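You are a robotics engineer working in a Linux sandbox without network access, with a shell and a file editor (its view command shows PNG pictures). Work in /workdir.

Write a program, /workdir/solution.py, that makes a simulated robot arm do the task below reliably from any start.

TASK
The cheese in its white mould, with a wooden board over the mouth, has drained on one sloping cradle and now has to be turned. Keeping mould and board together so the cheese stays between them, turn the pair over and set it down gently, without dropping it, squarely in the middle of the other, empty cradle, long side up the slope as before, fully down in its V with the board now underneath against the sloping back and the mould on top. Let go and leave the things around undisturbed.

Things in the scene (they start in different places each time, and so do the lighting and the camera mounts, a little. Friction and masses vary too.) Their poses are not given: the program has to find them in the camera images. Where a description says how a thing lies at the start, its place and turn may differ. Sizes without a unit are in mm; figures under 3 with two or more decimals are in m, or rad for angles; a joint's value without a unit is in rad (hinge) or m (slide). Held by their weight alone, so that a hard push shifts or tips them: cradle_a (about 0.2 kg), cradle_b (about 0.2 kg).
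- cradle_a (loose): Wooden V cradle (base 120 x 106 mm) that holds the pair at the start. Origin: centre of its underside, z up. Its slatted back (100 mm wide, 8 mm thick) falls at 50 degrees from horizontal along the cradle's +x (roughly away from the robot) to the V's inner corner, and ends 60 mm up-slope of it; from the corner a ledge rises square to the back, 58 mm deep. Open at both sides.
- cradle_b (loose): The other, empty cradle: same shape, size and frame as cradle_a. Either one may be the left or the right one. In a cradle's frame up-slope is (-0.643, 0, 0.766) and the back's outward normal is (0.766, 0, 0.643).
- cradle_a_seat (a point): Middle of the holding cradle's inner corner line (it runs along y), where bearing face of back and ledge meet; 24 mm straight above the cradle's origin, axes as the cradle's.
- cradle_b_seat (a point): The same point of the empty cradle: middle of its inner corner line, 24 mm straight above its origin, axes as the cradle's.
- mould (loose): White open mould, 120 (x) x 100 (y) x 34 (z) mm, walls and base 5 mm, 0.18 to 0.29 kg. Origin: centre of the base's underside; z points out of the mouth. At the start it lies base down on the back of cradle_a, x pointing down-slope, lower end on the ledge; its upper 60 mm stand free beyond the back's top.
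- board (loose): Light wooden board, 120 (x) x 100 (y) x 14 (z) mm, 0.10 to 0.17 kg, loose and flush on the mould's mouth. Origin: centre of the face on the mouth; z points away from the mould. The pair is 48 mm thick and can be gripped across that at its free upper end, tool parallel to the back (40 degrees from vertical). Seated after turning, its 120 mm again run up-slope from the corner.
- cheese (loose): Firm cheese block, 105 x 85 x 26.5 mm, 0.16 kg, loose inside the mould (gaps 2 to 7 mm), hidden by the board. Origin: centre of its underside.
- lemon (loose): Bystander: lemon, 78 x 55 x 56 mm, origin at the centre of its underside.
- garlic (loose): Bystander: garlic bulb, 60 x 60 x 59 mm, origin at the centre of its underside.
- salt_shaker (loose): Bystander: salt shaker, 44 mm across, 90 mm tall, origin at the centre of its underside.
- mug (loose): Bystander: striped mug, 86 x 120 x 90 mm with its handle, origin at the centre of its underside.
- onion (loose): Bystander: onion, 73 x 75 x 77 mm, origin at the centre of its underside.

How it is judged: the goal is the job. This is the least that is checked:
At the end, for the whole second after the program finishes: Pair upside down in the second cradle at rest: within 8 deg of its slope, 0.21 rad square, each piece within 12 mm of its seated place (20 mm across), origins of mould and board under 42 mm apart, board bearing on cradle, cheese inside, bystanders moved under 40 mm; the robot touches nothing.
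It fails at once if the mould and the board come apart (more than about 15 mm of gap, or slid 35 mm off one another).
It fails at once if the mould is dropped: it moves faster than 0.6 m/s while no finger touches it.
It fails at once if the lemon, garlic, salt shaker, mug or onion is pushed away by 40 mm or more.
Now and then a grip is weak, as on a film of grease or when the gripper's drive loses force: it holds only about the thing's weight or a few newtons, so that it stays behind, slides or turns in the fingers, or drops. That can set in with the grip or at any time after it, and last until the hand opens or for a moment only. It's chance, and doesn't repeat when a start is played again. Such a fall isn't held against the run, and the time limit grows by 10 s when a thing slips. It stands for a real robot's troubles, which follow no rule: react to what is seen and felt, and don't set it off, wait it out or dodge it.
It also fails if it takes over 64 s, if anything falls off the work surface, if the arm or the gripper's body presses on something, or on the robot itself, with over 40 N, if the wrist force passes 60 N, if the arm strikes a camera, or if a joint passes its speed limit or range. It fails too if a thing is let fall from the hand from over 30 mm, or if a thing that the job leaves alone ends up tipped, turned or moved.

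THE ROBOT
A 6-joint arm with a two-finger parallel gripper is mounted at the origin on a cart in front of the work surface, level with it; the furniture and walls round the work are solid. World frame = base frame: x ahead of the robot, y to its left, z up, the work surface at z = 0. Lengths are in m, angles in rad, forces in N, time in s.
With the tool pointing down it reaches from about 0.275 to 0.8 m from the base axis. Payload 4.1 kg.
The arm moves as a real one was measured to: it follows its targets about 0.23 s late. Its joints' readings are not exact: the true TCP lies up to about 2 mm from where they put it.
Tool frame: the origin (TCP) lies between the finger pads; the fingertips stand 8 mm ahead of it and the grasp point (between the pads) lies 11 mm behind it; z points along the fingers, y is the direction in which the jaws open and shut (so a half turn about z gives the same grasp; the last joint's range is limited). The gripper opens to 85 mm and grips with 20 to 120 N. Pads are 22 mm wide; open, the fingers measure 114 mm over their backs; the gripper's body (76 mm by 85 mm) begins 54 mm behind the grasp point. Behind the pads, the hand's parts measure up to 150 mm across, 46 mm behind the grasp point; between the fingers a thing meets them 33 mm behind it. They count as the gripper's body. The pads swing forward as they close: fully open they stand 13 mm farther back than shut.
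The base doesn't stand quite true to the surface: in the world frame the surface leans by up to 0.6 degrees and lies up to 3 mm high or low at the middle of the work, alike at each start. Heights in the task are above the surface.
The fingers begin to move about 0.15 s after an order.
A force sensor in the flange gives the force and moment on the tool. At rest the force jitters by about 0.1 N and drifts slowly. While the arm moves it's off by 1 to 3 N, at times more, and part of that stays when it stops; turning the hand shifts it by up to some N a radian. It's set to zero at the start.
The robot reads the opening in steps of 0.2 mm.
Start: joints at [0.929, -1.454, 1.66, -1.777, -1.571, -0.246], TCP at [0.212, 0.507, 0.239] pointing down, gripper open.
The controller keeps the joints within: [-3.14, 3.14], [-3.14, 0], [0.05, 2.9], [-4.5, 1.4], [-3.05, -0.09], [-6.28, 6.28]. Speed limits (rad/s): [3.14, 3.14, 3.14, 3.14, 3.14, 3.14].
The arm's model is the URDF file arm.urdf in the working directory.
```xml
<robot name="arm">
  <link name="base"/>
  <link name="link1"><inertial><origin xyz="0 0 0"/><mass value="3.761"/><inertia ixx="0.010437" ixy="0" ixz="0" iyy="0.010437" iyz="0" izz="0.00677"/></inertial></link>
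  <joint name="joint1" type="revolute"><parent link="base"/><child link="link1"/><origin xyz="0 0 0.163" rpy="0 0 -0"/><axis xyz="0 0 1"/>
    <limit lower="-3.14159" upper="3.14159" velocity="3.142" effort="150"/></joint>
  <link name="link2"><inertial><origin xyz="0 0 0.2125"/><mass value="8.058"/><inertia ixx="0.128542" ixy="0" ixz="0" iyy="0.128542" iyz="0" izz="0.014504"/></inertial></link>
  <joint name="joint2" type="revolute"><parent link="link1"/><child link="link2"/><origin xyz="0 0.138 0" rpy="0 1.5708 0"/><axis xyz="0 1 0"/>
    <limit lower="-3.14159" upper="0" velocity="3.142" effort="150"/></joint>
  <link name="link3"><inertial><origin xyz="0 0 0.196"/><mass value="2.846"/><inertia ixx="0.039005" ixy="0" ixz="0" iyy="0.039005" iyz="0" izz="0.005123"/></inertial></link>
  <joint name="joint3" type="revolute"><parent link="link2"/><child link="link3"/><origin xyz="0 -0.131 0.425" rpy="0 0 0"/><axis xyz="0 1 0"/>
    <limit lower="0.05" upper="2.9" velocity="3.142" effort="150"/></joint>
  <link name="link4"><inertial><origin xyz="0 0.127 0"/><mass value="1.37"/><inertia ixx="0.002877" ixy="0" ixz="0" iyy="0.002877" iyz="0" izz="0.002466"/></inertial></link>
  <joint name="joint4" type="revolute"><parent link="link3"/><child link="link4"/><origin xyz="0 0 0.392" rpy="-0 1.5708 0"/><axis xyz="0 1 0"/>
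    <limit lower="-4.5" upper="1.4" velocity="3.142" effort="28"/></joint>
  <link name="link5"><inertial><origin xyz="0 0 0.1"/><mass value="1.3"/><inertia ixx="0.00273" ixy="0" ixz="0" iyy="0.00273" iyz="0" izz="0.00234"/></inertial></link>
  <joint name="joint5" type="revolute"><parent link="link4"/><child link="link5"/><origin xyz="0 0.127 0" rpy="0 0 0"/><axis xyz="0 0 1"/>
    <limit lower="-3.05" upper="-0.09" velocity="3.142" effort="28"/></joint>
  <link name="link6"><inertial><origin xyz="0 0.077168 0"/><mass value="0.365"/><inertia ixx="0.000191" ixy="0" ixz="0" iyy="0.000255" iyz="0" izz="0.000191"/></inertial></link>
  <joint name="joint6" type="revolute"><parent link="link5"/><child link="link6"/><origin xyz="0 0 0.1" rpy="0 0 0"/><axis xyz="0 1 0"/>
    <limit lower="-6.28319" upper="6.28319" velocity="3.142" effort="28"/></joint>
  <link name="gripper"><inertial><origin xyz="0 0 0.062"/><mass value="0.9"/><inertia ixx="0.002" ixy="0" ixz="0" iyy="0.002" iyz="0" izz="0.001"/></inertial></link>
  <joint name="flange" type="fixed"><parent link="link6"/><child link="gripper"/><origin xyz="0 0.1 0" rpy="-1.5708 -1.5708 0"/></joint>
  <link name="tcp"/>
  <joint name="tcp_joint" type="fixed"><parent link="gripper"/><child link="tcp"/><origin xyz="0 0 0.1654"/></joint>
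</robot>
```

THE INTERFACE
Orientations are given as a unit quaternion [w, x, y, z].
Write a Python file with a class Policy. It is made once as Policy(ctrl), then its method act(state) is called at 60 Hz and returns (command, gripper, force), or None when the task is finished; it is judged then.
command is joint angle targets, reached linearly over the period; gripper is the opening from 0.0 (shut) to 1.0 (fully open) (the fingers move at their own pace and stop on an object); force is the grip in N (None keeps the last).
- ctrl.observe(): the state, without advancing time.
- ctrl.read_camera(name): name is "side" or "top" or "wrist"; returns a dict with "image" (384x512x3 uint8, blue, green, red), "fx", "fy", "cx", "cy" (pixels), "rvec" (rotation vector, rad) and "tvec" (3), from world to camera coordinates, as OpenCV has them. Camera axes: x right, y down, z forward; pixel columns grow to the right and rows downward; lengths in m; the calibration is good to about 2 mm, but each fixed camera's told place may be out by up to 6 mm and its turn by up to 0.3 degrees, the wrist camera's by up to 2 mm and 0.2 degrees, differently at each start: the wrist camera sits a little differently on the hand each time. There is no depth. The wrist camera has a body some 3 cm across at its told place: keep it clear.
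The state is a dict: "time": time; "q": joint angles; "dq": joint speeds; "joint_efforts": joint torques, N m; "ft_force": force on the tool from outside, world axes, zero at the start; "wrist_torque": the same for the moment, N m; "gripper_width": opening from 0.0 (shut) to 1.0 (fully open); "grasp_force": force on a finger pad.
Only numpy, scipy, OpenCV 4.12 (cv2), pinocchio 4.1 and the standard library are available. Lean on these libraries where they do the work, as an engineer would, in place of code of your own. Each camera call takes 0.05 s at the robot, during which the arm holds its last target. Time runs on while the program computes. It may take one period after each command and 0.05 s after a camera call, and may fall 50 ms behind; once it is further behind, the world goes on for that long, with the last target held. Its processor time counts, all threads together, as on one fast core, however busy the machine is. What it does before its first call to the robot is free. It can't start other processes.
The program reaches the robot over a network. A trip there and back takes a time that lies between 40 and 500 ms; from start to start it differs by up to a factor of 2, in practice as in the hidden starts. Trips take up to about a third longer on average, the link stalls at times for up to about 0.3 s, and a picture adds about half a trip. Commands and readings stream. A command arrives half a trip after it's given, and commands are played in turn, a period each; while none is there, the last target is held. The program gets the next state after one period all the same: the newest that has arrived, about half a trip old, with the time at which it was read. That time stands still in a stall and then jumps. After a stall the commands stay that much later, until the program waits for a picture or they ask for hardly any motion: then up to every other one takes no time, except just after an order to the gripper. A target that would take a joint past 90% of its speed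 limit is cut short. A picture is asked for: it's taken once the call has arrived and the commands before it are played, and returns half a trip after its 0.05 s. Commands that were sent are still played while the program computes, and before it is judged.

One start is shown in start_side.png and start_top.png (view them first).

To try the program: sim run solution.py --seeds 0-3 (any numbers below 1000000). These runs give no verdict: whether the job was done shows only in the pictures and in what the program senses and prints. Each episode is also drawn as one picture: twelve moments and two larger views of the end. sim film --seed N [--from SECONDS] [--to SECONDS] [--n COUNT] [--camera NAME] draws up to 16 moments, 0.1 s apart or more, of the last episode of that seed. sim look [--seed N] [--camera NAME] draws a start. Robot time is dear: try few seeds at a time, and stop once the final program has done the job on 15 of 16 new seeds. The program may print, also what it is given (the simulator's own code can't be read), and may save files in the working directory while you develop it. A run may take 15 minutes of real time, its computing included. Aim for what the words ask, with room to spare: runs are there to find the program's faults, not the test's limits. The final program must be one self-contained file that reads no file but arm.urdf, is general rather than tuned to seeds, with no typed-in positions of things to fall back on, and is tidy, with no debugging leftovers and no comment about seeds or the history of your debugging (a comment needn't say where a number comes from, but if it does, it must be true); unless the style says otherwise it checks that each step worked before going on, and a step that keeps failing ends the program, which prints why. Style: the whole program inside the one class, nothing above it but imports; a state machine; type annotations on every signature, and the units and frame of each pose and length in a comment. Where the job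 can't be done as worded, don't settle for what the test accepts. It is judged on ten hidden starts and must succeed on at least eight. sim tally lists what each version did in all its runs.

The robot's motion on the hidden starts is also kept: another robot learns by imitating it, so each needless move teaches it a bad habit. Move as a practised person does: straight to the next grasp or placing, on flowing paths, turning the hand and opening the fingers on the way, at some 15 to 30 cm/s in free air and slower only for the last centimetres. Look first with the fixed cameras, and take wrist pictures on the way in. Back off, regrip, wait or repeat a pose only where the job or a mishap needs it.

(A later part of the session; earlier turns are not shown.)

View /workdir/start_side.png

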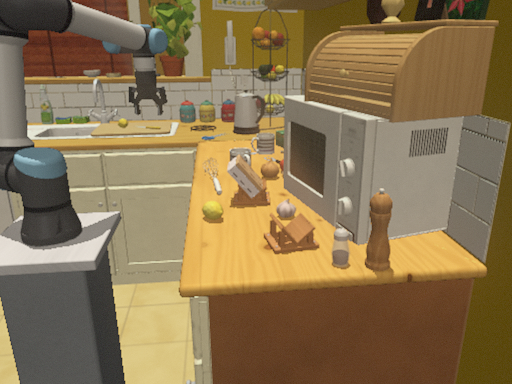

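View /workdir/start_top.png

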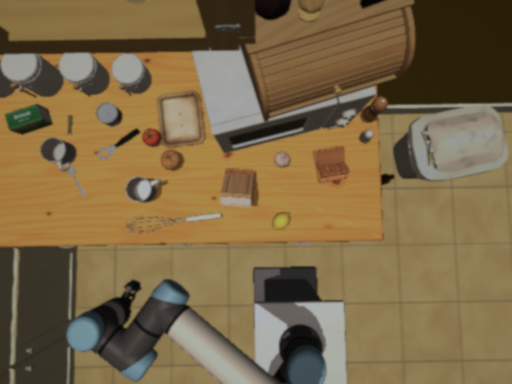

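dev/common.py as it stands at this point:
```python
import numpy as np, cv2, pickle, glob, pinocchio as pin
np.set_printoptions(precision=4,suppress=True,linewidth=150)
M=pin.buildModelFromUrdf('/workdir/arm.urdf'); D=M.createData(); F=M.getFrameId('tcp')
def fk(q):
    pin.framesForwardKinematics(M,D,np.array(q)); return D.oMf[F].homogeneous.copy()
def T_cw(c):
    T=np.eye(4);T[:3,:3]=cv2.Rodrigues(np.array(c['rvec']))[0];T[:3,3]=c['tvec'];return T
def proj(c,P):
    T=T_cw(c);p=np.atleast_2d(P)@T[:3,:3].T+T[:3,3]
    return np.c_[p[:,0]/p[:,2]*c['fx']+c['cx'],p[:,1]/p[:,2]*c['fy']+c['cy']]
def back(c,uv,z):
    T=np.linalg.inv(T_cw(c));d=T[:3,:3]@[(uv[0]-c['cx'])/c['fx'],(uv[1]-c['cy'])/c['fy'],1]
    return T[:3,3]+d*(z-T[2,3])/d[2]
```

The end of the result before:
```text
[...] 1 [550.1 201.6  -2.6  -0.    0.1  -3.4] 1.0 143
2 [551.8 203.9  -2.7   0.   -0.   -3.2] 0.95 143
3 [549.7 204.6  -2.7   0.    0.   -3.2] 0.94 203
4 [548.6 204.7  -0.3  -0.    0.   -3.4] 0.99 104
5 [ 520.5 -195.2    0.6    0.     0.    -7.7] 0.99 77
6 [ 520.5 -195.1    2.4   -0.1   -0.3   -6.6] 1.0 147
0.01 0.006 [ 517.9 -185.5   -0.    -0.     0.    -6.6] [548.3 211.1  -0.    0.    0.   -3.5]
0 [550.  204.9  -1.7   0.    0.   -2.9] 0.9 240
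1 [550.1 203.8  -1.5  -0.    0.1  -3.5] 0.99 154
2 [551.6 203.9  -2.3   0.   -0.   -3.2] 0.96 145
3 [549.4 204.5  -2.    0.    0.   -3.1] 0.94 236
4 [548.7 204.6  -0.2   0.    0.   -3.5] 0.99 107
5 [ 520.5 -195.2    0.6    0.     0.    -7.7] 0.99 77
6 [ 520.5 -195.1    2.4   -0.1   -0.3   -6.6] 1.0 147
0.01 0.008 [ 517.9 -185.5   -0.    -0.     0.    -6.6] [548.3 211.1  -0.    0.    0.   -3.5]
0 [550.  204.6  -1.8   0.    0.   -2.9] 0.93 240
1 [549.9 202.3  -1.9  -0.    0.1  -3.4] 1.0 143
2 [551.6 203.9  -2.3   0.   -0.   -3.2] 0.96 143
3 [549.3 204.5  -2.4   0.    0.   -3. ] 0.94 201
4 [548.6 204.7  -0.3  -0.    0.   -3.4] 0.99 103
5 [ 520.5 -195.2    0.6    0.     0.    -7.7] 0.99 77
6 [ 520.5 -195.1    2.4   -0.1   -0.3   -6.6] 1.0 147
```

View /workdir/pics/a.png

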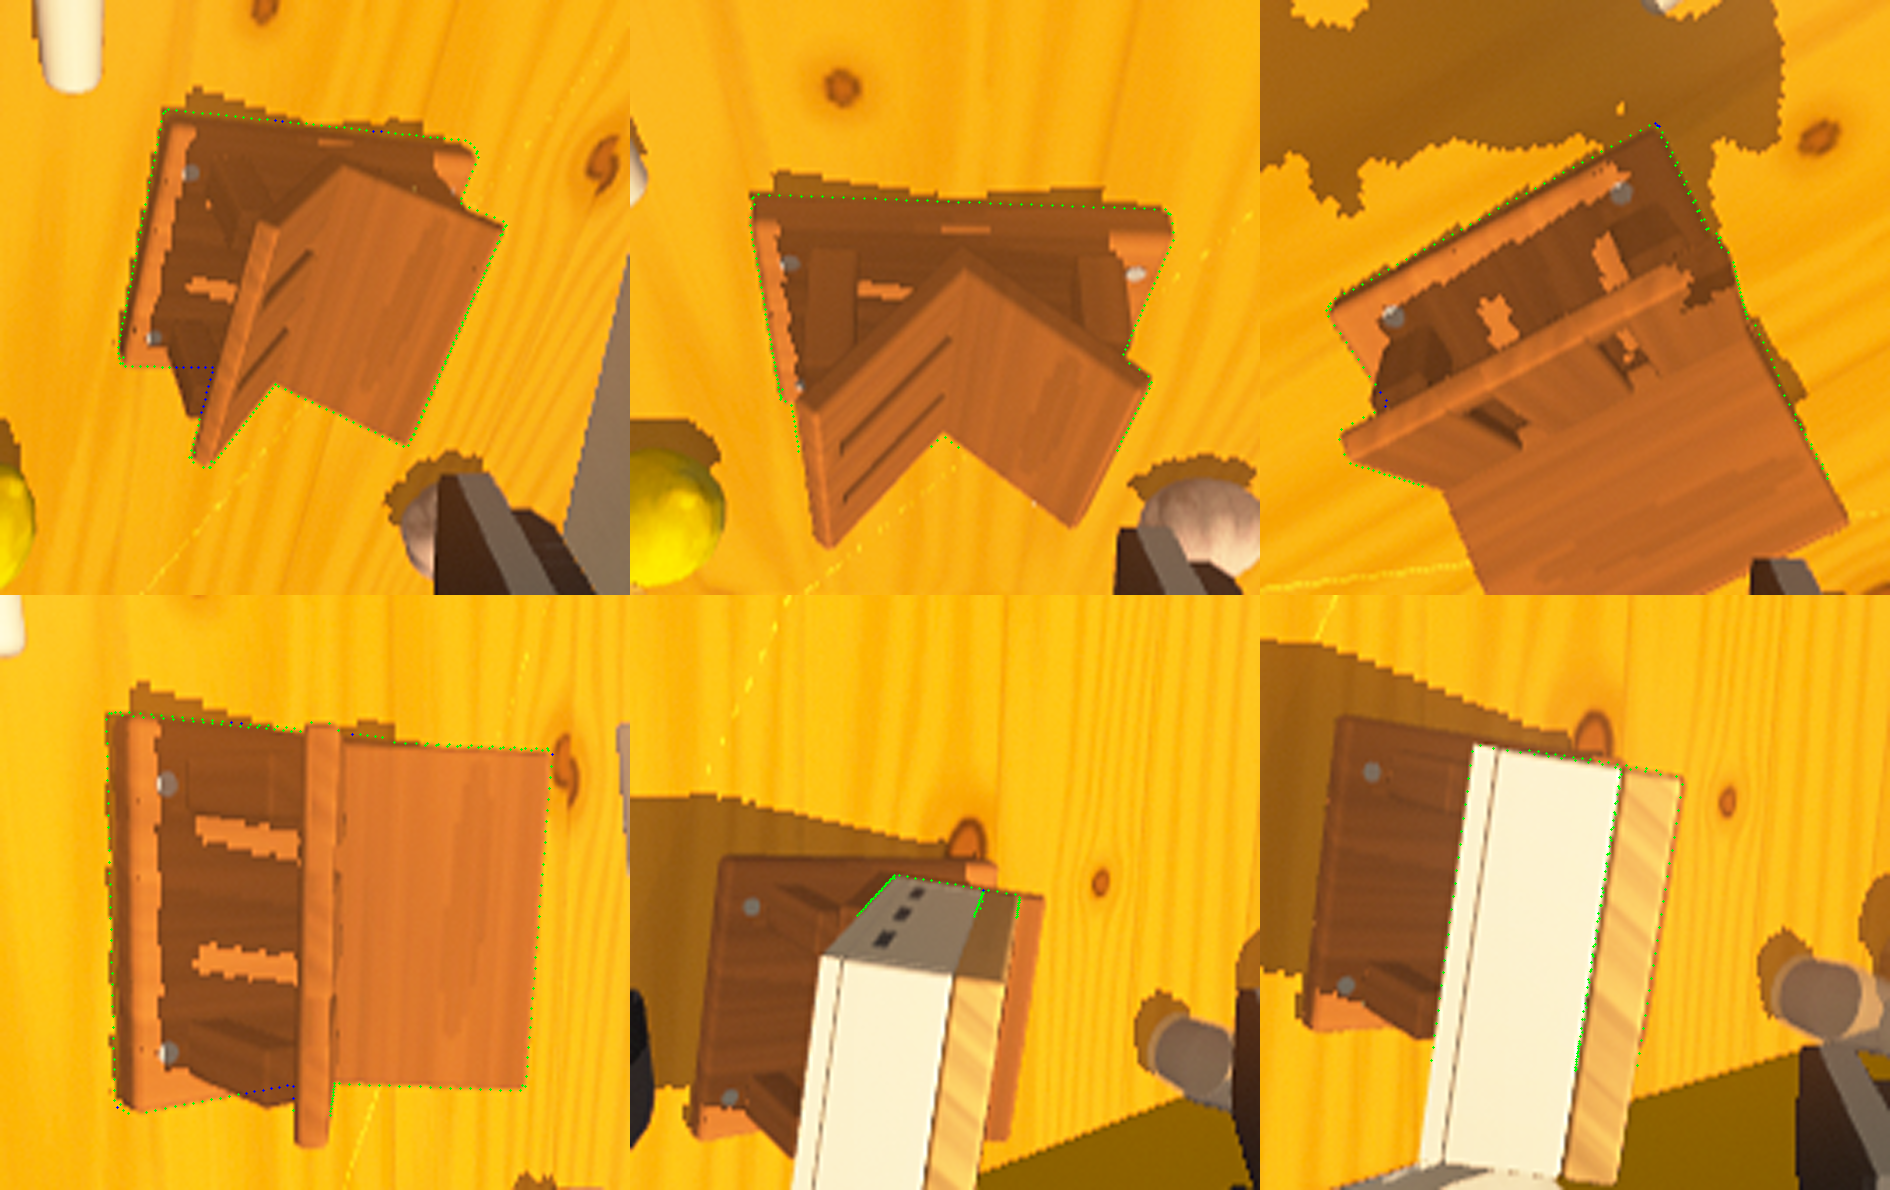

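```bash
cd /workdir; cat > solution.py <<'E'
from collections.abc import Callable, Generator, Sequence
from enum import Enum, IntEnum, auto
from itertools import product
from typing import Any, NamedTuple

import cv2
import numpy as np
import pinocchio as pin
from scipy.interpolate import CubicSpline


class Policy:
    """Turns a cheese mould and its board over, from one V cradle into the other.

    The top camera finds both cradles and a wrist picture pins down the pair. The hand pinches
    the pair's free end, draws it out, spins it half a turn while it hangs upright, aims it
    with a second wrist picture, and lowers it until the wrist feels the V.

    Lengths are in m, angles in rad, forces in N and times in s. A pose is a 4x4 matrix.
    Frames:
      world   the robot's base, z up.
      tool    origin at the TCP, z along the fingers, y across the jaws.
      cradle  origin under the middle of the base, z up, the back falling along +x.
      vee     origin at the seat, x along the corner, y out of the back, z down the slope.
      pair    origin at its centre, x across, y from mould to board, z to its lower end.
    """

    class State(Enum):
        SURVEY = auto()
        APPROACH = auto()
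        INSPECT = auto()
        GRASP = auto()
        CARRY = auto()
        AIM = auto()
        LOWER = auto()
        RELEASE = auto()
        DONE = auto()

    class Stuff(IntEnum):
        """What a box is made of; where two meet in a picture, the later one owns the edge."""
        NOTHING = auto()
        CRADLE = auto()
        BOARD = auto()
        MOULD = auto()
        HAND = auto()

    class Fault(Exception):
        """The job can't go on."""

    class Box(NamedTuple):
        pose: np.ndarray  # m, of its centre, in the frame of the model it belongs to
        half: np.ndarray  # m, half sizes along its own axes
        stuff: int

    class View(NamedTuple):
        colour: np.ndarray  # redness and paleness images, both blind to shading
        lens: np.ndarray  # px, camera matrix
        pose: np.ndarray  # m, camera in world

    class Outline(NamedTuple):
        points: np.ndarray  # m, model frame
        outward: np.ndarray  # m, model frame, one pixel away from the model at each point
        pale: np.ndarray  # whether the edge shows in paleness rather than in redness

    class Fit(NamedTuple):
        pose: np.ndarray  # m, model in world
        support: float  # share of the outline that lies on an edge of the picture

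    class Stroke(NamedTuple):
        """A smooth move of the tool; strokes that overlap in time add up to one flowing path."""
        begin: float  # s
        span: float  # s
        shift: np.ndarray  # m, world
        turn: np.ndarray  # rad, rotation vector about the TCP, world axes

    Command = tuple[np.ndarray, float, float]
    Motion = Generator[Command, None, bool]
    Step = Generator[Command, None, State]

    A, B = 0, 1  # the loaded cradle and the empty one
    PERIOD = 1 / 60  # s
    UP = np.array([0.0, 0.0, 1.0])  # world
    STILL = np.zeros(3)  # no shift, or no turn
    JOINT_SPEED = 2.4  # rad/s
    AIR_SPEED = 0.19  # m/s, mean over a long stroke

    SLOPE = np.radians(50.0)  # of a cradle's back, from horizontal
    SEAT_HEIGHT = 0.024  # m, cradle z
    THICKNESS = 0.048  # m, pair y
    HALF_LENGTH = 0.060  # m, pair z

    FULL_OPENING = 0.085  # m, tool y
    CLEAR_OPENING = 0.072  # m, tool y, for passing over the pair's end
    GRIP_FORCE = 90.0  # N
    GRIP_PLACE = -0.022  # m, pair z of the TCP
    STANDOFF = 0.080  # m, back from the grasp along tool z, where the pair is inspected
    HOVER = 0.105  # m, world z above the seated place; clears the tallest bystander
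    CREEP_FROM = 0.003  # m, world z above the seated place
    CREEP_TO = -0.008  # m, world z above the seated place
    CREEP_SPEED = 0.004  # m/s
    TOUCH_FORCE = 3.0  # N
    BUMP_FORCE = 20.0  # N

    MIN_SUPPORT = 0.6
    SEATED_SHIFT = 0.007  # m, pair from its seated place
    SEATED_TURN = 0.07  # rad
    TRIES = 4  # entries into any one state

    def __init__(self, ctrl: Any) -> None:
        self.ctrl = ctrl
        self.arm = pin.buildModelFromUrdf("arm.urdf")
        self.arm_data = self.arm.createData()
        self.tcp = self.arm.getFrameId("tcp")

        sin, cos = np.sin(self.SLOPE), np.cos(self.SLOPE)
        # m, vee in cradle
        vee = np.array([[0, sin, cos, 0], [1, 0, 0, 0], [0, cos, -sin, self.SEAT_HEIGHT],
                        [0, 0, 0, 1]])
        seated = vee @ self._shift(0, self.THICKNESS / 2, -self.HALF_LENGTH)
        # m, pair in cradle: mould down in A, board down in B
        self.seated = (seated, seated @ self._turn(0, 0, np.pi))
        # m: the base in the cradle frame; the back and the ledge in the vee frame
        self.cradle_model = [
            self._box((-0.060, -0.053, 0), (0.060, 0.053, 0.008), self.Stuff.CRADLE),
            *self._moved([
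                self._box((-0.05, -0.008, -0.060), (0.05, 0, 0.008), self.Stuff.CRADLE),
                self._box((-0.05, 0, 0), (0.05, 0.058, 0.008), self.Stuff.CRADLE)], vee)]
        # m, pair frame
        self.pair_model = [
            self._box((-0.05, -0.024, -0.06), (0.05, 0.010, 0.06), self.Stuff.MOULD),
            self._box((-0.05, 0.010, -0.06), (0.05, 0.024, 0.06), self.Stuff.BOARD)]

        self.cradles = [np.eye(4), np.eye(4)]  # m, cradles in world, set by the survey
        self.site = self.A  # the cradle the hand is working at
        self.pair = np.eye(4)  # m, pair in world, as last seen lying
        self.hold = np.eye(4)  # m, pair in tool
        self.mount = np.eye(4)  # m, wrist camera in tool
        self.has_handled = False
        self.opening = self.FULL_OPENING  # m, ordered of the jaws
        self.sensed: dict[str, Any] = ctrl.observe()
        self.q = np.array(self.sensed["q"])  # rad, last joint targets
        self.machine = self._run()

    def act(self, state: dict[str, Any]) -> Command | None:
        self.sensed = state
        return next(self.machine, None)

    # ------------------------------------------------------------------ state machine

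    def _run(self) -> Generator[Command, None, None]:
        steps = {
            self.State.SURVEY: self._survey, self.State.APPROACH: self._approach,
            self.State.INSPECT: self._inspect, self.State.GRASP: self._grasp,
            self.State.CARRY: self._carry, self.State.AIM: self._aim,
            self.State.LOWER: self._lower, self.State.RELEASE: self._release}
        entries = dict.fromkeys(steps, 0)
        state = self.State.SURVEY
        try:
            while state is not self.State.DONE:
                entries[state] += 1
                if entries[state] > self.TRIES + (state is self.State.INSPECT):
                    raise self.Fault("too many tries")
                state = yield from steps[state]()
            print("Done: the pair lies turned over in the other cradle.")
        except self.Fault as fault:
            print(f"Stopped in {state.name}: {fault}.")

    def _survey(self) -> Step:
        """Finds both cradles from above."""
        self.mount = np.linalg.inv(self._tool(self.sensed["q"])) @ self._look("wrist").pose
        view = self._look("top")
        loaded_model = self.cradle_model + self._moved(self.pair_model, self.seated[self.A])
        loaded = self._find_on_surface(view, loaded_model, None)
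        empty = self._find_on_surface(view, self.cradle_model, loaded.pose)
        yield self._command()
        if min(loaded.support, empty.support) < self.MIN_SUPPORT:
            print("The two cradles were not both found.")
            return self.State.SURVEY
        self.cradles = [loaded.pose, empty.pose]
        return self.State.APPROACH

    def _approach(self) -> Step:
        """Brings the open hand in line with the pair's free end."""
        goal = self._seat() @ self._shift(0, 0, self.GRIP_PLACE - self.STANDOFF)  # m, world
        shift, turn = self._gap(self._tool(self.q), goal)
        span = max(1.2, np.linalg.norm(shift) / self.AIR_SPEED)
        drop = min(shift[2], 0.0) * self.UP  # m, world; height is given up last
        self.opening = self.CLEAR_OPENING
        path = self._plan([self.Stroke(0, span, shift - drop, turn),
                           self.Stroke(0.3 * span, 0.7 * span, drop, self.STILL)])
        if not (yield from self._follow(path, self._force_alarm(self.BUMP_FORCE))):
            raise self.Fault("the hand met something on its way")
        return self.State.INSPECT

    def _inspect(self) -> Step:
        """Measures how the pair lies in the cradle, before a grasp and after a release."""
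        view = self._look("wrist")
        cradle = self.cradles[self.site]
        around = self._hand_model(view, self.opening) + self._moved(self.cradle_model, cradle)
        if self.has_handled:
            fit = self._find_loose_pair(view, self._seat(), around)
        else:
            fit = self._find_near(view, cradle, self._moved(self.pair_model,
                                                            self.seated[self.site]), around)
            fit = fit._replace(pose=fit.pose @ self.seated[self.site])
        yield self._command()
        if fit.support < self.MIN_SUPPORT:
            print("The pair is not seen in the cradle.")
            return self.State.INSPECT
        self.pair = fit.pose
        if not self.has_handled:
            # The top camera's error is much the same at both cradles.
            self.cradles[self.A] = self.pair @ np.linalg.inv(self.seated[self.A])
            self.cradles[self.B][:3, 3] += self._gap(cradle, self.cradles[self.A])[0]
        if self.site == self.B:
            shift, turn = map(np.linalg.norm, self._gap(self._seat(), self.pair))
            if shift < self.SEATED_SHIFT and turn < self.SEATED_TURN:
                return self.State.DONE
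            print(f"The pair lies {shift * 1e3:.0f} mm and {turn:.2f} rad off its seat.")
        return self.State.GRASP

    def _grasp(self) -> Step:
        """Slides the fingers over the pair's end and pinches mould and board together."""
        self.hold = self._shift(0, 0, -self.GRIP_PLACE)
        goal = self.pair @ np.linalg.inv(self.hold)  # m, tool in world
        shift, turn = self._gap(self._tool(self.q), goal)
        inward = goal[:3, 2] * (shift @ goal[:3, 2])  # m, world
        path = self._plan([self.Stroke(0, 0.55, shift - inward, turn),
                           self.Stroke(0, 1.0, inward, self.STILL)])
        self.has_handled = True
        if not (yield from self._follow(path, self._force_alarm(self.BUMP_FORCE / 2))):
            print("The fingers met something on the way in.")
            return self.State.RELEASE
        self.opening = 0.0
        if not (yield from self._wait(self._holds_firmly, 2.0)):
            print("The grip is not firm.")
            return self.State.RELEASE
        return self.State.CARRY

    def _carry(self) -> Step:
        """Takes the pair out of its cradle and brings it, board down, over cradle B."""
        path = self._plan(self._carry_strokes())
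        bumped = self._force_alarm(1.5 * self.BUMP_FORCE)

        def alarm() -> bool:
            return bumped() or self._is_empty()

        if (yield from self._follow(path, alarm)):
            self.site = self.B
            return self.State.AIM
        if self._is_empty():
            print("The pair left the fingers.")
            return self.State.APPROACH
        raise self.Fault("the pair met something on its way")

    def _aim(self) -> Step:
        """Measures, in one picture, how the pair sits in the hand and where the cradle is."""
        view = self._look("wrist")
        tool = view.pose @ np.linalg.inv(self.mount)  # m, world, when the picture was taken
        hand = self._hand_model(view, self.THICKNESS)
        pair = self._find_loose_pair(view, tool @ self.hold, hand)
        cradle = self._find_near(view, self.cradles[self.site], self.cradle_model,
                                 hand + self._moved(self.pair_model, pair.pose))
        yield self._command()
        if min(pair.support, cradle.support) < self.MIN_SUPPORT:
            print("Pair and cradle are not both seen.")
            return self.State.AIM
        self.hold = np.linalg.inv(tool) @ pair.pose
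        self.cradles[self.site] = cradle.pose
        return self.State.LOWER

    def _lower(self) -> Step:
        """Lowers the pair into the V until the cradle bears it."""
        goal = self._seat() @ np.linalg.inv(self.hold)  # m, tool in world
        shift, turn = self._gap(self._tool(self.q), goal)
        drop = shift[2] * self.UP  # m, world
        path = self._plan([self.Stroke(0, 0.7, shift - drop, turn),
                           self.Stroke(0, 1.2, drop + self.CREEP_FROM * self.UP, self.STILL)])
        pressed = self._force_alarm(self.TOUCH_FORCE)
        yield from self._follow(path, self._force_alarm(self.BUMP_FORCE / 2))
        pose = self._tool(self.q)
        while not pressed() and pose[2, 3] > goal[2, 3] + self.CREEP_TO:
            pose[2, 3] -= self.CREEP_SPEED * self.PERIOD
            self.q = self._solve(pose, self.q)
            yield self._command()
        return self.State.RELEASE

    def _release(self) -> Step:
        """Opens the hand and draws it back along the fingers."""
        self.opening = self.CLEAR_OPENING

        def is_open() -> bool:
            return self._width() > self.THICKNESS + 0.006

        if not (yield from self._wait(is_open, 2.0)):
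            raise self.Fault("the hand does not open")
        back = -self.STANDOFF * self._tool(self.q)[:3, 2]  # m, world
        yield from self._follow(self._plan([self.Stroke(0, 0.9, back, self.STILL)]),
                                self._force_alarm(self.BUMP_FORCE))
        return self.State.INSPECT

    # ------------------------------------------------------------------ sensing

    def _width(self) -> float:
        """The opening of the jaws (m)."""
        return self.sensed["gripper_width"] * self.FULL_OPENING

    def _is_empty(self) -> bool:
        return self._width() < self.THICKNESS - 0.008

    def _holds_firmly(self) -> bool:
        return (abs(self._width() - self.THICKNESS) < 0.005
                and self.sensed["grasp_force"] > 0.5 * self.GRIP_FORCE)

    def _force_alarm(self, limit: float) -> Callable[[], bool]:
        """A test for the wrist force having changed by `limit` (N) from what it is now."""
        rest = np.array(self.sensed["ft_force"])  # N, world

        def alarm() -> bool:
            return bool(np.linalg.norm(self.sensed["ft_force"] - rest) > limit)

        return alarm

    # ------------------------------------------------------------------ motion

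    def _seat(self) -> np.ndarray:
        """The pair's pose (m, world) when seated in the cradle the hand is working at."""
        return self.cradles[self.site] @ self.seated[self.site]

    def _carry_strokes(self) -> list[Stroke]:
        """From the grasp to above cradle B. The half turn is made with the pair hanging
        upright, so that its weight does not twist it in the fingers."""
        start = self._tool(self.q)  # m, tool in world
        goal = (self._shift(0, 0, self.HOVER) @ self.cradles[self.B] @ self.seated[self.B]
                @ np.linalg.inv(self.hold))  # m, tool in world
        shift, turn = self._gap(start, goal)
        draw = -0.055 * start[:3, 2] + 0.010 * self.UP  # m, world: up the slope, just off it
        rise = (shift[2] - draw[2]) * self.UP  # m, world
        strokes = [self.Stroke(0, 0.9, draw, self.STILL), self.Stroke(0.35, 1.0, rise, self.STILL)]
        if self.site == self.B:
            return strokes + [self.Stroke(0.7, 0.9, shift - draw - rise, turn)]

        tip_up, tip_back = self._upright(start), -self._upright(goal)
        hanging = self._turn(*tip_up) @ start
        spin = self._gap(hanging, self._turn(*-tip_back) @ goal)[1]
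        # Of the two ways round, take the one that the swing of the base helps along.
        swing = np.arctan2(goal[1, 3], goal[0, 3]) - np.arctan2(start[1, 3], start[0, 3])
        spin[2] += 2 * np.pi * np.round((swing - spin[2]) / (2 * np.pi))
        reach = 0.035 * self.cradles[self.B][:3, 0]  # m, world: hang clear of what is behind
        across = shift - draw - rise - reach  # m, world
        span = max(2.1, np.linalg.norm(across) / self.AIR_SPEED)
        return strokes + [self.Stroke(0.55, 1.2, self.STILL, tip_up),
                          self.Stroke(0.8, span, across, spin),
                          self.Stroke(span - 0.15, 1.2, reach, tip_back)]

    def _upright(self, tool: np.ndarray) -> np.ndarray:
        """The turn (rad, world axes) that points a tool pose (m, world) straight down."""
        axis = np.cross(tool[:3, 2], -self.UP)
        return axis / np.linalg.norm(axis) * np.arccos(-tool[2, 2])

    def _plan(self, strokes: Sequence[Stroke]) -> CubicSpline:
        """Joint angles (rad) over time (s) along the strokes, slowed to the joints' speed."""
        start = self._tool(self.q)  # m, tool in world
        end = max(stroke.begin + stroke.span for stroke in strokes)
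        times = np.linspace(0, end, int(end / 0.05) + 1)
        joints = [self.q]
        for time in times[1:]:
            pose = start.copy()  # m, tool in world
            for stroke in strokes:
                s = min(max((time - stroke.begin) / stroke.span, 0.0), 1.0)
                done = s - np.sin(2 * np.pi * s) / (2 * np.pi)
                done = (done + 2 * s * s * (3 - 2 * s)) / 3
                pose[:3, 3] += done * stroke.shift
                pose[:3, :3] = pin.exp3(done * stroke.turn) @ pose[:3, :3]
            joints.append(self._solve(pose, joints[-1]))
        speed = np.abs(np.diff(joints, axis=0)).max() / times[1]  # rad/s
        return CubicSpline(times * max(1.0, speed / self.JOINT_SPEED), joints, bc_type="clamped")

    def _follow(self, path: CubicSpline, alarm: Callable[[], bool]) -> Motion:
        """Plays a path and tells whether it ran through; an alarm brakes it to a stop."""
        time, rate = 0.0, 1.0
        while time < path.x[-1] and rate > 0:
            if rate < 1 or alarm():
                rate -= 0.125
            time = min(time + rate * self.PERIOD, path.x[-1])
            self.q = path(time)
            yield self._command()
        return rate == 1

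    def _wait(self, condition: Callable[[], bool], timeout: float) -> Motion:
        """Holds still until the condition is met; tells whether that was within `timeout` (s)."""
        for _ in range(int(timeout / self.PERIOD)):
            yield self._command()
            if condition():
                return True
        return False

    def _command(self) -> Command:
        return self.q.copy(), self.opening / self.FULL_OPENING, self.GRIP_FORCE

    def _tool(self, q: np.ndarray) -> np.ndarray:
        """The tool's pose (m, world) at joint angles q (rad)."""
        pin.framesForwardKinematics(self.arm, self.arm_data, np.asarray(q))
        return self.arm_data.oMf[self.tcp].homogeneous.copy()

    def _solve(self, pose: np.ndarray, q: np.ndarray) -> np.ndarray:
        """The joint angles (rad) near q that put the tool at `pose` (m, world)."""
        for _ in range(20):
            error = pin.log6(np.linalg.inv(self._tool(q)) @ pose).vector
            if np.abs(error).max() < 1e-6:
                if (q > self.arm.lowerPositionLimit).all() and (
                        q < self.arm.upperPositionLimit).all():
                    return q
                break
            jacobian = pin.computeFrameJacobian(self.arm, self.arm_data, q, self.tcp)
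            q = q + np.linalg.lstsq(jacobian, error, rcond=None)[0]
        raise self.Fault("the pose is out of the arm's reach")

    # ------------------------------------------------------------------ vision

    def _look(self, camera: str) -> View:
        shot = self.ctrl.read_camera(camera)
        blue, green, red = cv2.split(
            cv2.GaussianBlur(shot["image"].astype(np.float32), (0, 0), 0.7))
        # Scaled so that a step of 1 is a clear edge.
        colour = np.stack([red + blue - 2 * green, blue - red]) / (0.1 * (blue + green + red) + 1)
        lens = np.array([[shot["fx"], 0, shot["cx"]], [0, shot["fy"], shot["cy"]], [0, 0, 1]])
        to_camera = self._shift(*np.ravel(shot["tvec"])) @ self._turn(*np.ravel(shot["rvec"]))
        return self.View(colour, lens, np.linalg.inv(to_camera))

    def _find_on_surface(self, view: View, model: list[Box], taken: np.ndarray | None) -> Fit:
        """Searches the surface within reach for a model in the cradle frame, leaving out the
        place of the pose `taken` (m, world)."""
        # m, world x and y
        places = np.mgrid[0.36:0.82:0.012, -0.42:0.46:0.012].reshape(2, -1).T
        middle = self._shift(*places.mean(axis=0), 0)
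        if taken is not None:
            places = places[np.linalg.norm(places - taken[:2, 3], axis=1) > 0.1]
        poses, scores = [], []
        for yaw in np.radians(np.arange(-60, 61, 15)):
            heading = self._turn(0, 0, yaw)
            poses.append(np.tile(heading, (len(places), 1, 1)))
            poses[-1][:, :2, 3] = places
            outline = self._outline(view, middle @ heading, model, [], 0.012)
            scores.append(self._match(view, outline, poses[-1], 3))
        poses, scores = np.concatenate(poses), np.concatenate(scores)
        doubt = np.array([0.02, 0.02, 1e-4, 1e-4, 1e-4, 0.3])  # m and rad, cradle frame
        best = self.Fit(middle, 0.0)
        for _ in range(4):
            pose = poses[scores.argmax()]
            fit = self._refine(view, pose, pose, doubt, model, [])
            best = fit if fit.support > best.support else best
            if best.support > 0.75:
                break
            scores[np.linalg.norm(poses[:, :2, 3] - pose[:2, 3], axis=1) < 0.06] = -np.inf
        return best

    def _find_near(self, view: View, guess: np.ndarray, model: list[Box],
                   around: list[Box]) -> Fit:
        """Fits a model in the cradle frame that stands on the surface near `guess` (m, world)."""
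        steps = np.arange(-0.021, 0.022, 0.003)  # m, cradle x and y
        poses = guess @ np.array([self._shift(x, y, 0) for x, y in product(steps, steps)])
        scores = self._match(view, self._outline(view, guess, model, around, 0.006), poses, 3)
        doubt = np.array([0.01, 0.01, 0.002, 0.004, 0.004, 0.05])  # m and rad, cradle frame
        return self._refine(view, poses[scores.argmax()], guess, doubt, model, around)

    def _find_loose_pair(self, view: View, guess: np.ndarray, around: list[Box]) -> Fit:
        """Fits the pair where it may have slid or turned in its own plane from `guess`
        (m, world), as it can between the pads or on a cradle's back."""
        doubt = np.array([0.01, 0.003, 0.01, 0.01, 0.2, 0.01])  # m and rad, pair frame
        fit = self._refine(view, guess, guess, doubt, self.pair_model, around)
        return fit

    def _hand_model(self, view: View, opening: float) -> list[Box]:
        """The parts of the hand (m, world) that hide things in a wrist view."""
        pad = opening / 2 - 0.002  # m, tool y
        # m, tool frame
        finger = [self._box((-0.014, pad, -0.05), (0.014, pad + 0.022, 0.009), self.Stuff.HAND),
                  self._box((-0.022, pad, -0.10), (0.022, 0.075, -0.04), self.Stuff.HAND)]
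        palm = self._box((-0.04, -0.045, -0.165), (0.04, 0.045, -0.098), self.Stuff.HAND)
        return self._moved([palm, *finger, *self._moved(finger, self._turn(0, 0, np.pi))],
                           view.pose @ np.linalg.inv(self.mount))

    def _outline(self, view: View, pose: np.ndarray, model: list[Box], around: list[Box],
                 spacing: float) -> Outline:
        """Points, `spacing` (m) apart, on the colour edges that the model shows at `pose`
        (m, world) among the boxes `around` it (m, world)."""
        points, along, owner = [], [], []  # m, model frame
        for (index, box), axis in product(enumerate(model), range(3)):
            count = max(1, int(2 * box.half[axis] / spacing))
            corners = np.repeat(list(product((-1.0, 1.0), repeat=2)), count, axis=0)
            run = np.tile((2 * np.arange(count) + 1) / count - 1, 4)
            points.append(self._apply(box.pose, np.insert(corners, axis, run, axis=1) * box.half))
            along.append(np.tile(box.pose[:3, axis], (len(run), 1)))
            owner.append(np.full(len(run), index))
        points, along, owner = map(np.concatenate, (points, along, owner))

        to_model = np.linalg.inv(pose)
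        eye = (to_model @ view.pose)[:3, 3]  # m, model frame
        distance = np.linalg.norm(points - eye, axis=1, keepdims=True)  # m
        outward = np.cross((points - eye) / distance, along)
        slant = np.linalg.norm(outward, axis=1, keepdims=True)
        outward *= distance / view.lens[0, 0] / (slant + 1e-9)
        boxes = model + self._moved(around, to_model)
        stuff = np.array([box.stuff for box in boxes] + [self.Stuff.NOTHING])
        ahead, behind = (self._first_hit(eye, points + k * outward, boxes) for k in (1.2, -1.2))
        flipped = ahead == owner
        outward[flipped] *= -1
        inside, outside = np.where(flipped, ahead, behind), np.where(flipped, behind, ahead)
        pixels = self._pixels(view, pose, points)
        size = np.array(view.colour.shape[:0:-1])  # px, width and height
        keep = ((inside == owner) & (stuff[outside] < stuff[owner]) & (slant[:, 0] > 0.15)
                & ((pixels > 4) & (pixels < size - 5)).all(axis=1))
        return self.Outline(points[keep], outward[keep], stuff[owner[keep]] != self.Stuff.CRADLE)

    def _match(self, view: View, outline: Outline, poses: np.ndarray, reach: float) -> np.ndarray:
        """How well, within `reach` (px), the outline suits the picture at each pose (m, world)."""
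        if len(outline.points) == 0:
            return np.zeros(len(poses))
        colour = [cv2.GaussianBlur(image, (0, 0), reach / 2) for image in view.colour]
        inner, outer = (
            self._sample(colour, outline.pale,
                         self._pixels(view, poses, outline.points + k * outline.outward))
            for k in (-reach, reach))
        step = np.clip((inner - outer) / 0.3, -1, 1)
        return (step + np.minimum(step, 0)).mean(axis=1)

    def _refine(self, view: View, pose: np.ndarray, guess: np.ndarray, doubt: np.ndarray,
                model: list[Box], around: list[Box]) -> Fit:
        """Pulls the model from `pose` onto the picture's edges by robust least squares, tied to
        `guess` (both m, world) with standard deviations `doubt` (m and rad, model frame)."""
        probe = np.arange(-8, 8.1, 0.5)  # px, across the edge
        centres = probe[2:-2]
        nudges = np.array([pin.exp6(1e-5 * axis).homogeneous for axis in np.eye(6)])
        for turn, reach in enumerate((6, 5, 4, 3, 2.5, 2, 2)):  # px
            if turn in (0, 3):
                outline = self._outline(view, pose, model, around, 0.003)
                if len(outline.points) < 20:
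                    return self.Fit(pose, 0.0)
            pixels = self._pixels(view, pose, outline.points)
            normal = self._pixels(view, pose, outline.points + outline.outward) - pixels
            normal /= np.linalg.norm(normal, axis=1, keepdims=True)
            profile = self._sample(view.colour, outline.pale[:, None],
                                   pixels[:, None] + probe[:, None] * normal[:, None])
            fall = profile[:, :-4] - profile[:, 4:]
            peak = (fall * np.exp(-0.5 * (centres / reach) ** 2)).argmax(axis=1)
            window = np.clip(peak, 2, len(centres) - 3)[:, None] + np.arange(-2, 3)
            fall = np.maximum(np.take_along_axis(fall, window, axis=1), 1e-3)
            miss = np.average(centres[window], axis=1, weights=fall ** 3)  # px
            strength = np.minimum(fall[:, 2] / 0.35, 1)
            weight = (0.5 * strength / (1 + (3 * miss / reach) ** 2)) ** 2
            moves = self._pixels(view, pose @ nudges, outline.points) - pixels
            jacobian = (moves * normal).sum(axis=2) / 1e-5
            strayed = pin.log6(np.linalg.inv(guess) @ pose).vector
            update = np.linalg.solve((jacobian * weight) @ jacobian.T + np.diag(doubt ** -2.0),
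                                     jacobian @ (weight * miss) - strayed / doubt ** 2)
            pose = pose @ pin.exp6(update).homogeneous
        return self.Fit(pose, float(np.mean((strength > 0.5) & (np.abs(miss) < 1.5))))

    @staticmethod
    def _sample(colour: Sequence[np.ndarray], pale: np.ndarray, pixels: np.ndarray) -> np.ndarray:
        redness, paleness = (cv2.remap(image, pixels.astype(np.float32), None, cv2.INTER_LINEAR,
                                       borderMode=cv2.BORDER_REPLICATE) for image in colour)
        return np.where(pale, paleness, redness)

    def _pixels(self, view: View, poses: np.ndarray, points: np.ndarray) -> np.ndarray:
        """Where points (m, model frame) show with the model at one or many poses (m, world)."""
        rays = self._apply(view.lens @ np.linalg.inv(view.pose)[:3] @ poses, points)
        return rays[..., :2] / np.maximum(rays[..., 2:], 1e-3)

    @staticmethod
    def _first_hit(eye: np.ndarray, points: np.ndarray, boxes: list[Box]) -> np.ndarray:
        """The index of the box that each ray from the eye through a point meets first, or
        len(boxes) for none (all in m, in one frame)."""
        depth = np.full((len(boxes) + 1, len(points)), 1e3)
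        for index, box in enumerate(boxes):
            origin = (eye - box.pose[:3, 3]) @ box.pose[:3, :3]
            rays = (points - eye) @ box.pose[:3, :3] + 1e-12
            low, high = (-box.half - origin) / rays, (box.half - origin) / rays
            enter, leave = np.minimum(low, high).max(axis=1), np.maximum(low, high).min(axis=1)
            depth[index] = np.where((0 < enter) & (enter < leave), enter, np.inf)
        return depth.argmin(axis=0)

    # ------------------------------------------------------------------ geometry

    def _box(self, low: Sequence[float], high: Sequence[float], stuff: Stuff) -> Box:
        """The box between two corners (m, model frame)."""
        return self.Box(self._shift(*np.add(low, high) / 2), np.subtract(high, low) / 2, stuff)

    @staticmethod
    def _moved(boxes: list[Box], pose: np.ndarray) -> list[Box]:
        """The boxes in the frame in which their model has `pose` (m)."""
        return [box._replace(pose=pose @ box.pose) for box in boxes]

    @staticmethod
    def _apply(poses: np.ndarray, points: np.ndarray) -> np.ndarray:
        """Points (m) carried out of the frame of one or many poses into the parent frame."""
        return points @ np.swapaxes(poses[..., :3, :3], -1, -2) + poses[..., None, :3, 3]

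    @staticmethod
    def _gap(start: np.ndarray, goal: np.ndarray) -> tuple[np.ndarray, np.ndarray]:
        """The shift (m) and turn (rad) from one pose to another, in their parent frame."""
        return goal[:3, 3] - start[:3, 3], pin.log3(goal[:3, :3] @ start[:3, :3].T)

    @staticmethod
    def _shift(x: float, y: float, z: float) -> np.ndarray:
        """The pose that shifts by x, y, z (m)."""
        pose = np.eye(4)
        pose[:3, 3] = x, y, z
        return pose

    @staticmethod
    def _turn(x: float, y: float, z: float) -> np.ndarray:
        """The pose that turns by the rotation vector x, y, z (rad)."""
        pose = np.eye(4)
        pose[:3, :3] = pin.exp3(np.array([x, y, z], dtype=float))
        return pose
E
cat > dev/paths.py <<'E'
import sys,os; sys.path[:0]=['/workdir','/workdir/dev']; os.chdir('/workdir')
from common import *
from solution import Policy
Q0=np.array([0.929, -1.454, 1.66, -1.777, -1.571, -0.246])
class C:
    def observe(s): return dict(q=Q0,ft_force=np.zeros(3),gripper_width=.56,grasp_force=90,time=0)
def mk(p,x,y,a): return p._shift(x,y,0)@p._turn(0,0,np.radians(a))
p=Policy(C()); cases=[]
for fn in sorted(glob.glob('data/s0*')):
    d=pickle.load(open(fn,'rb')); C.read_camera=lambda s,n:d['top']
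    g=p._survey(); list(g); cases.append(list(p.cradles))
for a,b in [((.44,.05,0),(.44,-.15,0)),((.44,-.05,-20),(.46,.15,20)),((.44,.1,-45),(.7,-.25,25)),((.44,-.2,25),(.65,.35,-45)),((.43,0.08,10),(.44,-.1,-12))]: cases.append([mk(p,*a),mk(p,*b)])
cor=np.array([[x,y,z] for x in(-.05,.05) for y in(-.024,.024) for z in (-.06,.06)])
for A,B in cases:
    p=Policy(C()); p.cradles=[A,B]; p.pair=A@p.seated[0]
    try:
        qa=[c[0] for c in p._approach()]; qg=[c[0] for c in p._grasp()]; qc=[c[0] for c in p._carry()]
        ql=[c[0] for c in p._lower()]; p.sensed['gripper_width']=.9; qr=[c[0] for c in p._release()]
    except Exception as e: print('ERR',repr(e),A[:2,3],B[:2,3]); continue
    q=np.array(qa+qg+qc+ql+qr); T=np.array([fk(x) for x in qc]); P=p._apply(T@p.hold,cor)
    low=P[...,2].min(1); lat=np.minimum(*[np.abs(((P-X[:3,3])@X[:3,1])).max(1)-.05 for X in(A,B)])
    v=np.linalg.norm(np.diff([fk(x)[:3,3] for x in q],axis=0),axis=1).max()*60
    g=T[:,2,:3]; 
    print(A[:2,3],B[:2,3],'T',len(qa)/60//.1/10,len(qc)/60//.1/10,'q3max %.2f q5 %.2f %.2f q6 %.1f %.1f'%(q[:,2].max(),q[:,4].min(),q[:,4].max(),q[:,5].min(),q[:,5].max()),'dq',(np.abs(np.diff(q,axis=0)).max(0)*60).round(1),'v %.2f low@lat>10mm %.3f twist %.2f'%(v,low[lat>.01].min(),abs(g[:,0]).max()))
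E
python dev/paths.py
```

```text
[0.5612 0.1119] [ 0.6835 -0.138 ] T 2.3 3.1 q3max 2.29 q5 -2.04 -1.07 q6 -1.0 0.9 dq [0.6 0.4 0.8 1.5 0.7 1.6] v 0.32 low@lat>10mm 0.113 twist 0.06
[ 0.5179 -0.1857] [0.5484 0.2111] T 3.7 3.1 q3max 2.57 q5 -1.79 -1.06 q6 -4.5 -0.2 dq [1.2 0.6 0.9 1.5 0.6 1.8] v 0.32 low@lat>10mm 0.110 twist 0.08
[0.5834 0.1314] [ 0.4902 -0.0497] T 2.3 3.1 q3max 2.69 q5 -2.18 -1.49 q6 -0.7 1.5 dq [0.6 0.8 0.7 1.4 0.8 1.8] v 0.32 low@lat>10mm 0.113 twist 0.07
[ 0.4703 -0.06  ] [0.5615 0.103 ] T 3.2 3.1 q3max 2.70 q5 -1.78 -0.97 q6 -4.5 -0.2 dq [1.5 0.8 0.9 1.4 0.8 1.9] v 0.32 low@lat>10mm 0.114 twist 0.07
[0.5823 0.199 ] [ 0.5726 -0.1453] T 2.2 3.1 q3max 2.49 q5 -1.81 -1.29 q6 -1.5 1.3 dq [0.6 0.6 0.8 1.7 0.4 2.2] v 0.32 low@lat>10mm 0.111 twist 0.08
[ 0.5625 -0.2107] [0.5998 0.2055] T 3.8 3.1 q3max 2.43 q5 -2.00 -1.51 q6 -4.2 -0.2 dq [0.8 0.5 0.8 1.7 0.6 2.1] v 0.32 low@lat>10mm 0.110 twist 0.08
[0.5823 0.1852] [ 0.6435 -0.184 ] T 2.2 3.1 q3max 2.34 q5 -1.85 -1.21 q6 -1.4 1.2 dq [0.6 0.5 0.9 1.7 0.5 2. ] v 0.32 low@lat>10mm 0.110 twist 0.08
[ 0.4824 -0.0669] [0.6328 0.327 ] T 3.1 3.1 q3max 2.71 q5 -1.79 -1.27 q6 -4.6 -0.2 dq [1.1 0.8 1.  1.5 0.6 2.3] v 0.32 low@lat>10mm 0.110 twist 0.09
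[0.5682 0.2399] [ 0.6141 -0.1318] T 2.0 3.1 q3max 2.39 q5 -1.81 -1.21 q6 -1.5 1.2 dq [0.6 0.5 0.8 1.7 0.5 2.1] v 0.32 low@lat>10mm 0.110 twist 0.08
[ 0.6323 -0.1285] [0.5015 0.1267] T 3.7 3.2 q3max 2.66 q5 -1.74 -1.19 q6 -1.9 1.2 dq [0.8 0.8 0.8 1.5 0.6 2.4] v 0.32 low@lat>10mm 0.114 twist 0.07
[0.6149 0.2138] [ 0.6726 -0.2117] T 2.3 3.4 q3max 2.26 q5 -1.83 -0.97 q6 -1.4 0.7 dq [0.6 0.4 0.8 1.7 0.8 1.5] v 0.32 low@lat>10mm 0.111 twist 0.06
[0.4442 0.1494] [ 0.5158 -0.1158] T 2.0 3.1 q3max 2.69 q5 -1.84 -1.29 q6 -1.5 1.3 dq [0.8 0.7 0.9 1.6 0.4 2.2] v 0.32 low@lat>10mm 0.112 twist 0.08
[ 0.6299 -0.1527] [0.561  0.2457] T 3.8 3.2 q3max 2.38 q5 -2.03 -1.25 q6 -4.1 -0.2 dq [0.9 0.5 0.8 1.7 0.6 1.7] v 0.32 low@lat>10mm 0.111 twist 0.07
[ 0.513 -0.056] [0.5688 0.1692] T 3.1 3.1 q3max 2.64 q5 -2.00 -1.16 q6 -4.2 -0.2 dq [1.1 0.7 0.9 1.5 0.6 1.8] v 0.32 low@lat>10mm 0.112 twist 0.07
[ 0.6797 -0.1346] [0.5667 0.208 ] T 3.9 3.1 q3max 2.43 q5 -1.73 -1.30 q6 -4.8 -0.2 dq [0.8 0.5 0.8 1.8 0.4 2.3] v 0.32 low@lat>10mm 0.111 twist 0.08
[0.5778 0.2187] [ 0.5377 -0.2223] T 2.0 3.5 q3max 2.47 q5 -2.20 -1.04 q6 -0.6 0.9 dq [0.7 0.6 0.6 1.1 0.8 1.1] v 0.32 low@lat>10mm 0.112 twist 0.05
[ 0.6671 -0.1618] [0.5191 0.1431] T 3.9 3.2 q3max 2.61 q5 -1.73 -1.28 q6 -5.1 -0.2 dq [0.8 0.7 0.8 1.7 0.4 2.4] v 0.32 low@lat>10mm 0.111 twist 0.09
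[0.5265 0.1489] [ 0.5791 -0.0925] T 2.2 3.1 q3max 2.53 q5 -1.82 -1.09 q6 -1.5 1.0 dq [0.7 0.6 0.9 1.7 0.6 2. ] v 0.32 low@lat>10mm 0.112 twist 0.07
[0.44 0.05] [ 0.44 -0.15] T 2.5 3.1 q3max 2.80 q5 -1.79 -0.91 q6 -2.0 0.6 dq [1.2 1.1 0.9 1.3 0.9 2.1] v 0.32 low@lat>10mm 0.113 twist 0.08
[ 0.44 -0.05] [0.46 0.15] T 2.9 3.1 q3max 2.78 q5 -1.85 -1.14 q6 -1.7 1.1 dq [1.1 1.  0.9 1.4 0.5 2.3] v 0.32 low@lat>10mm 0.115 twist 0.06
[0.44 0.1 ] [ 0.7  -0.25] T 2.0 3.6 q3max 2.43 q5 -2.23 -0.90 q6 -0.6 0.4 dq [0.8 0.5 0.6 1.  0.9 0.9] v 0.32 low@lat>10mm 0.119 twist 0.03
[ 0.44 -0.2 ] [0.65 0.35] T 4.0 4.5 q3max 2.48 q5 -2.26 -0.87 q6 -3.4 -0.2 dq [2.  0.8 0.6 0.7 1.  2.2] v 0.32 low@lat>10mm 0.117 twist 0.02
[0.43 0.08] [ 0.44 -0.1 ] T 2.4 3.2 q3max 2.82 q5 -1.76 -1.09 q6 -2.2 1.1 dq [1.5 1.2 0.8 1.4 0.9 2.4] v 0.32 low@lat>10mm 0.113 twist 0.09
```

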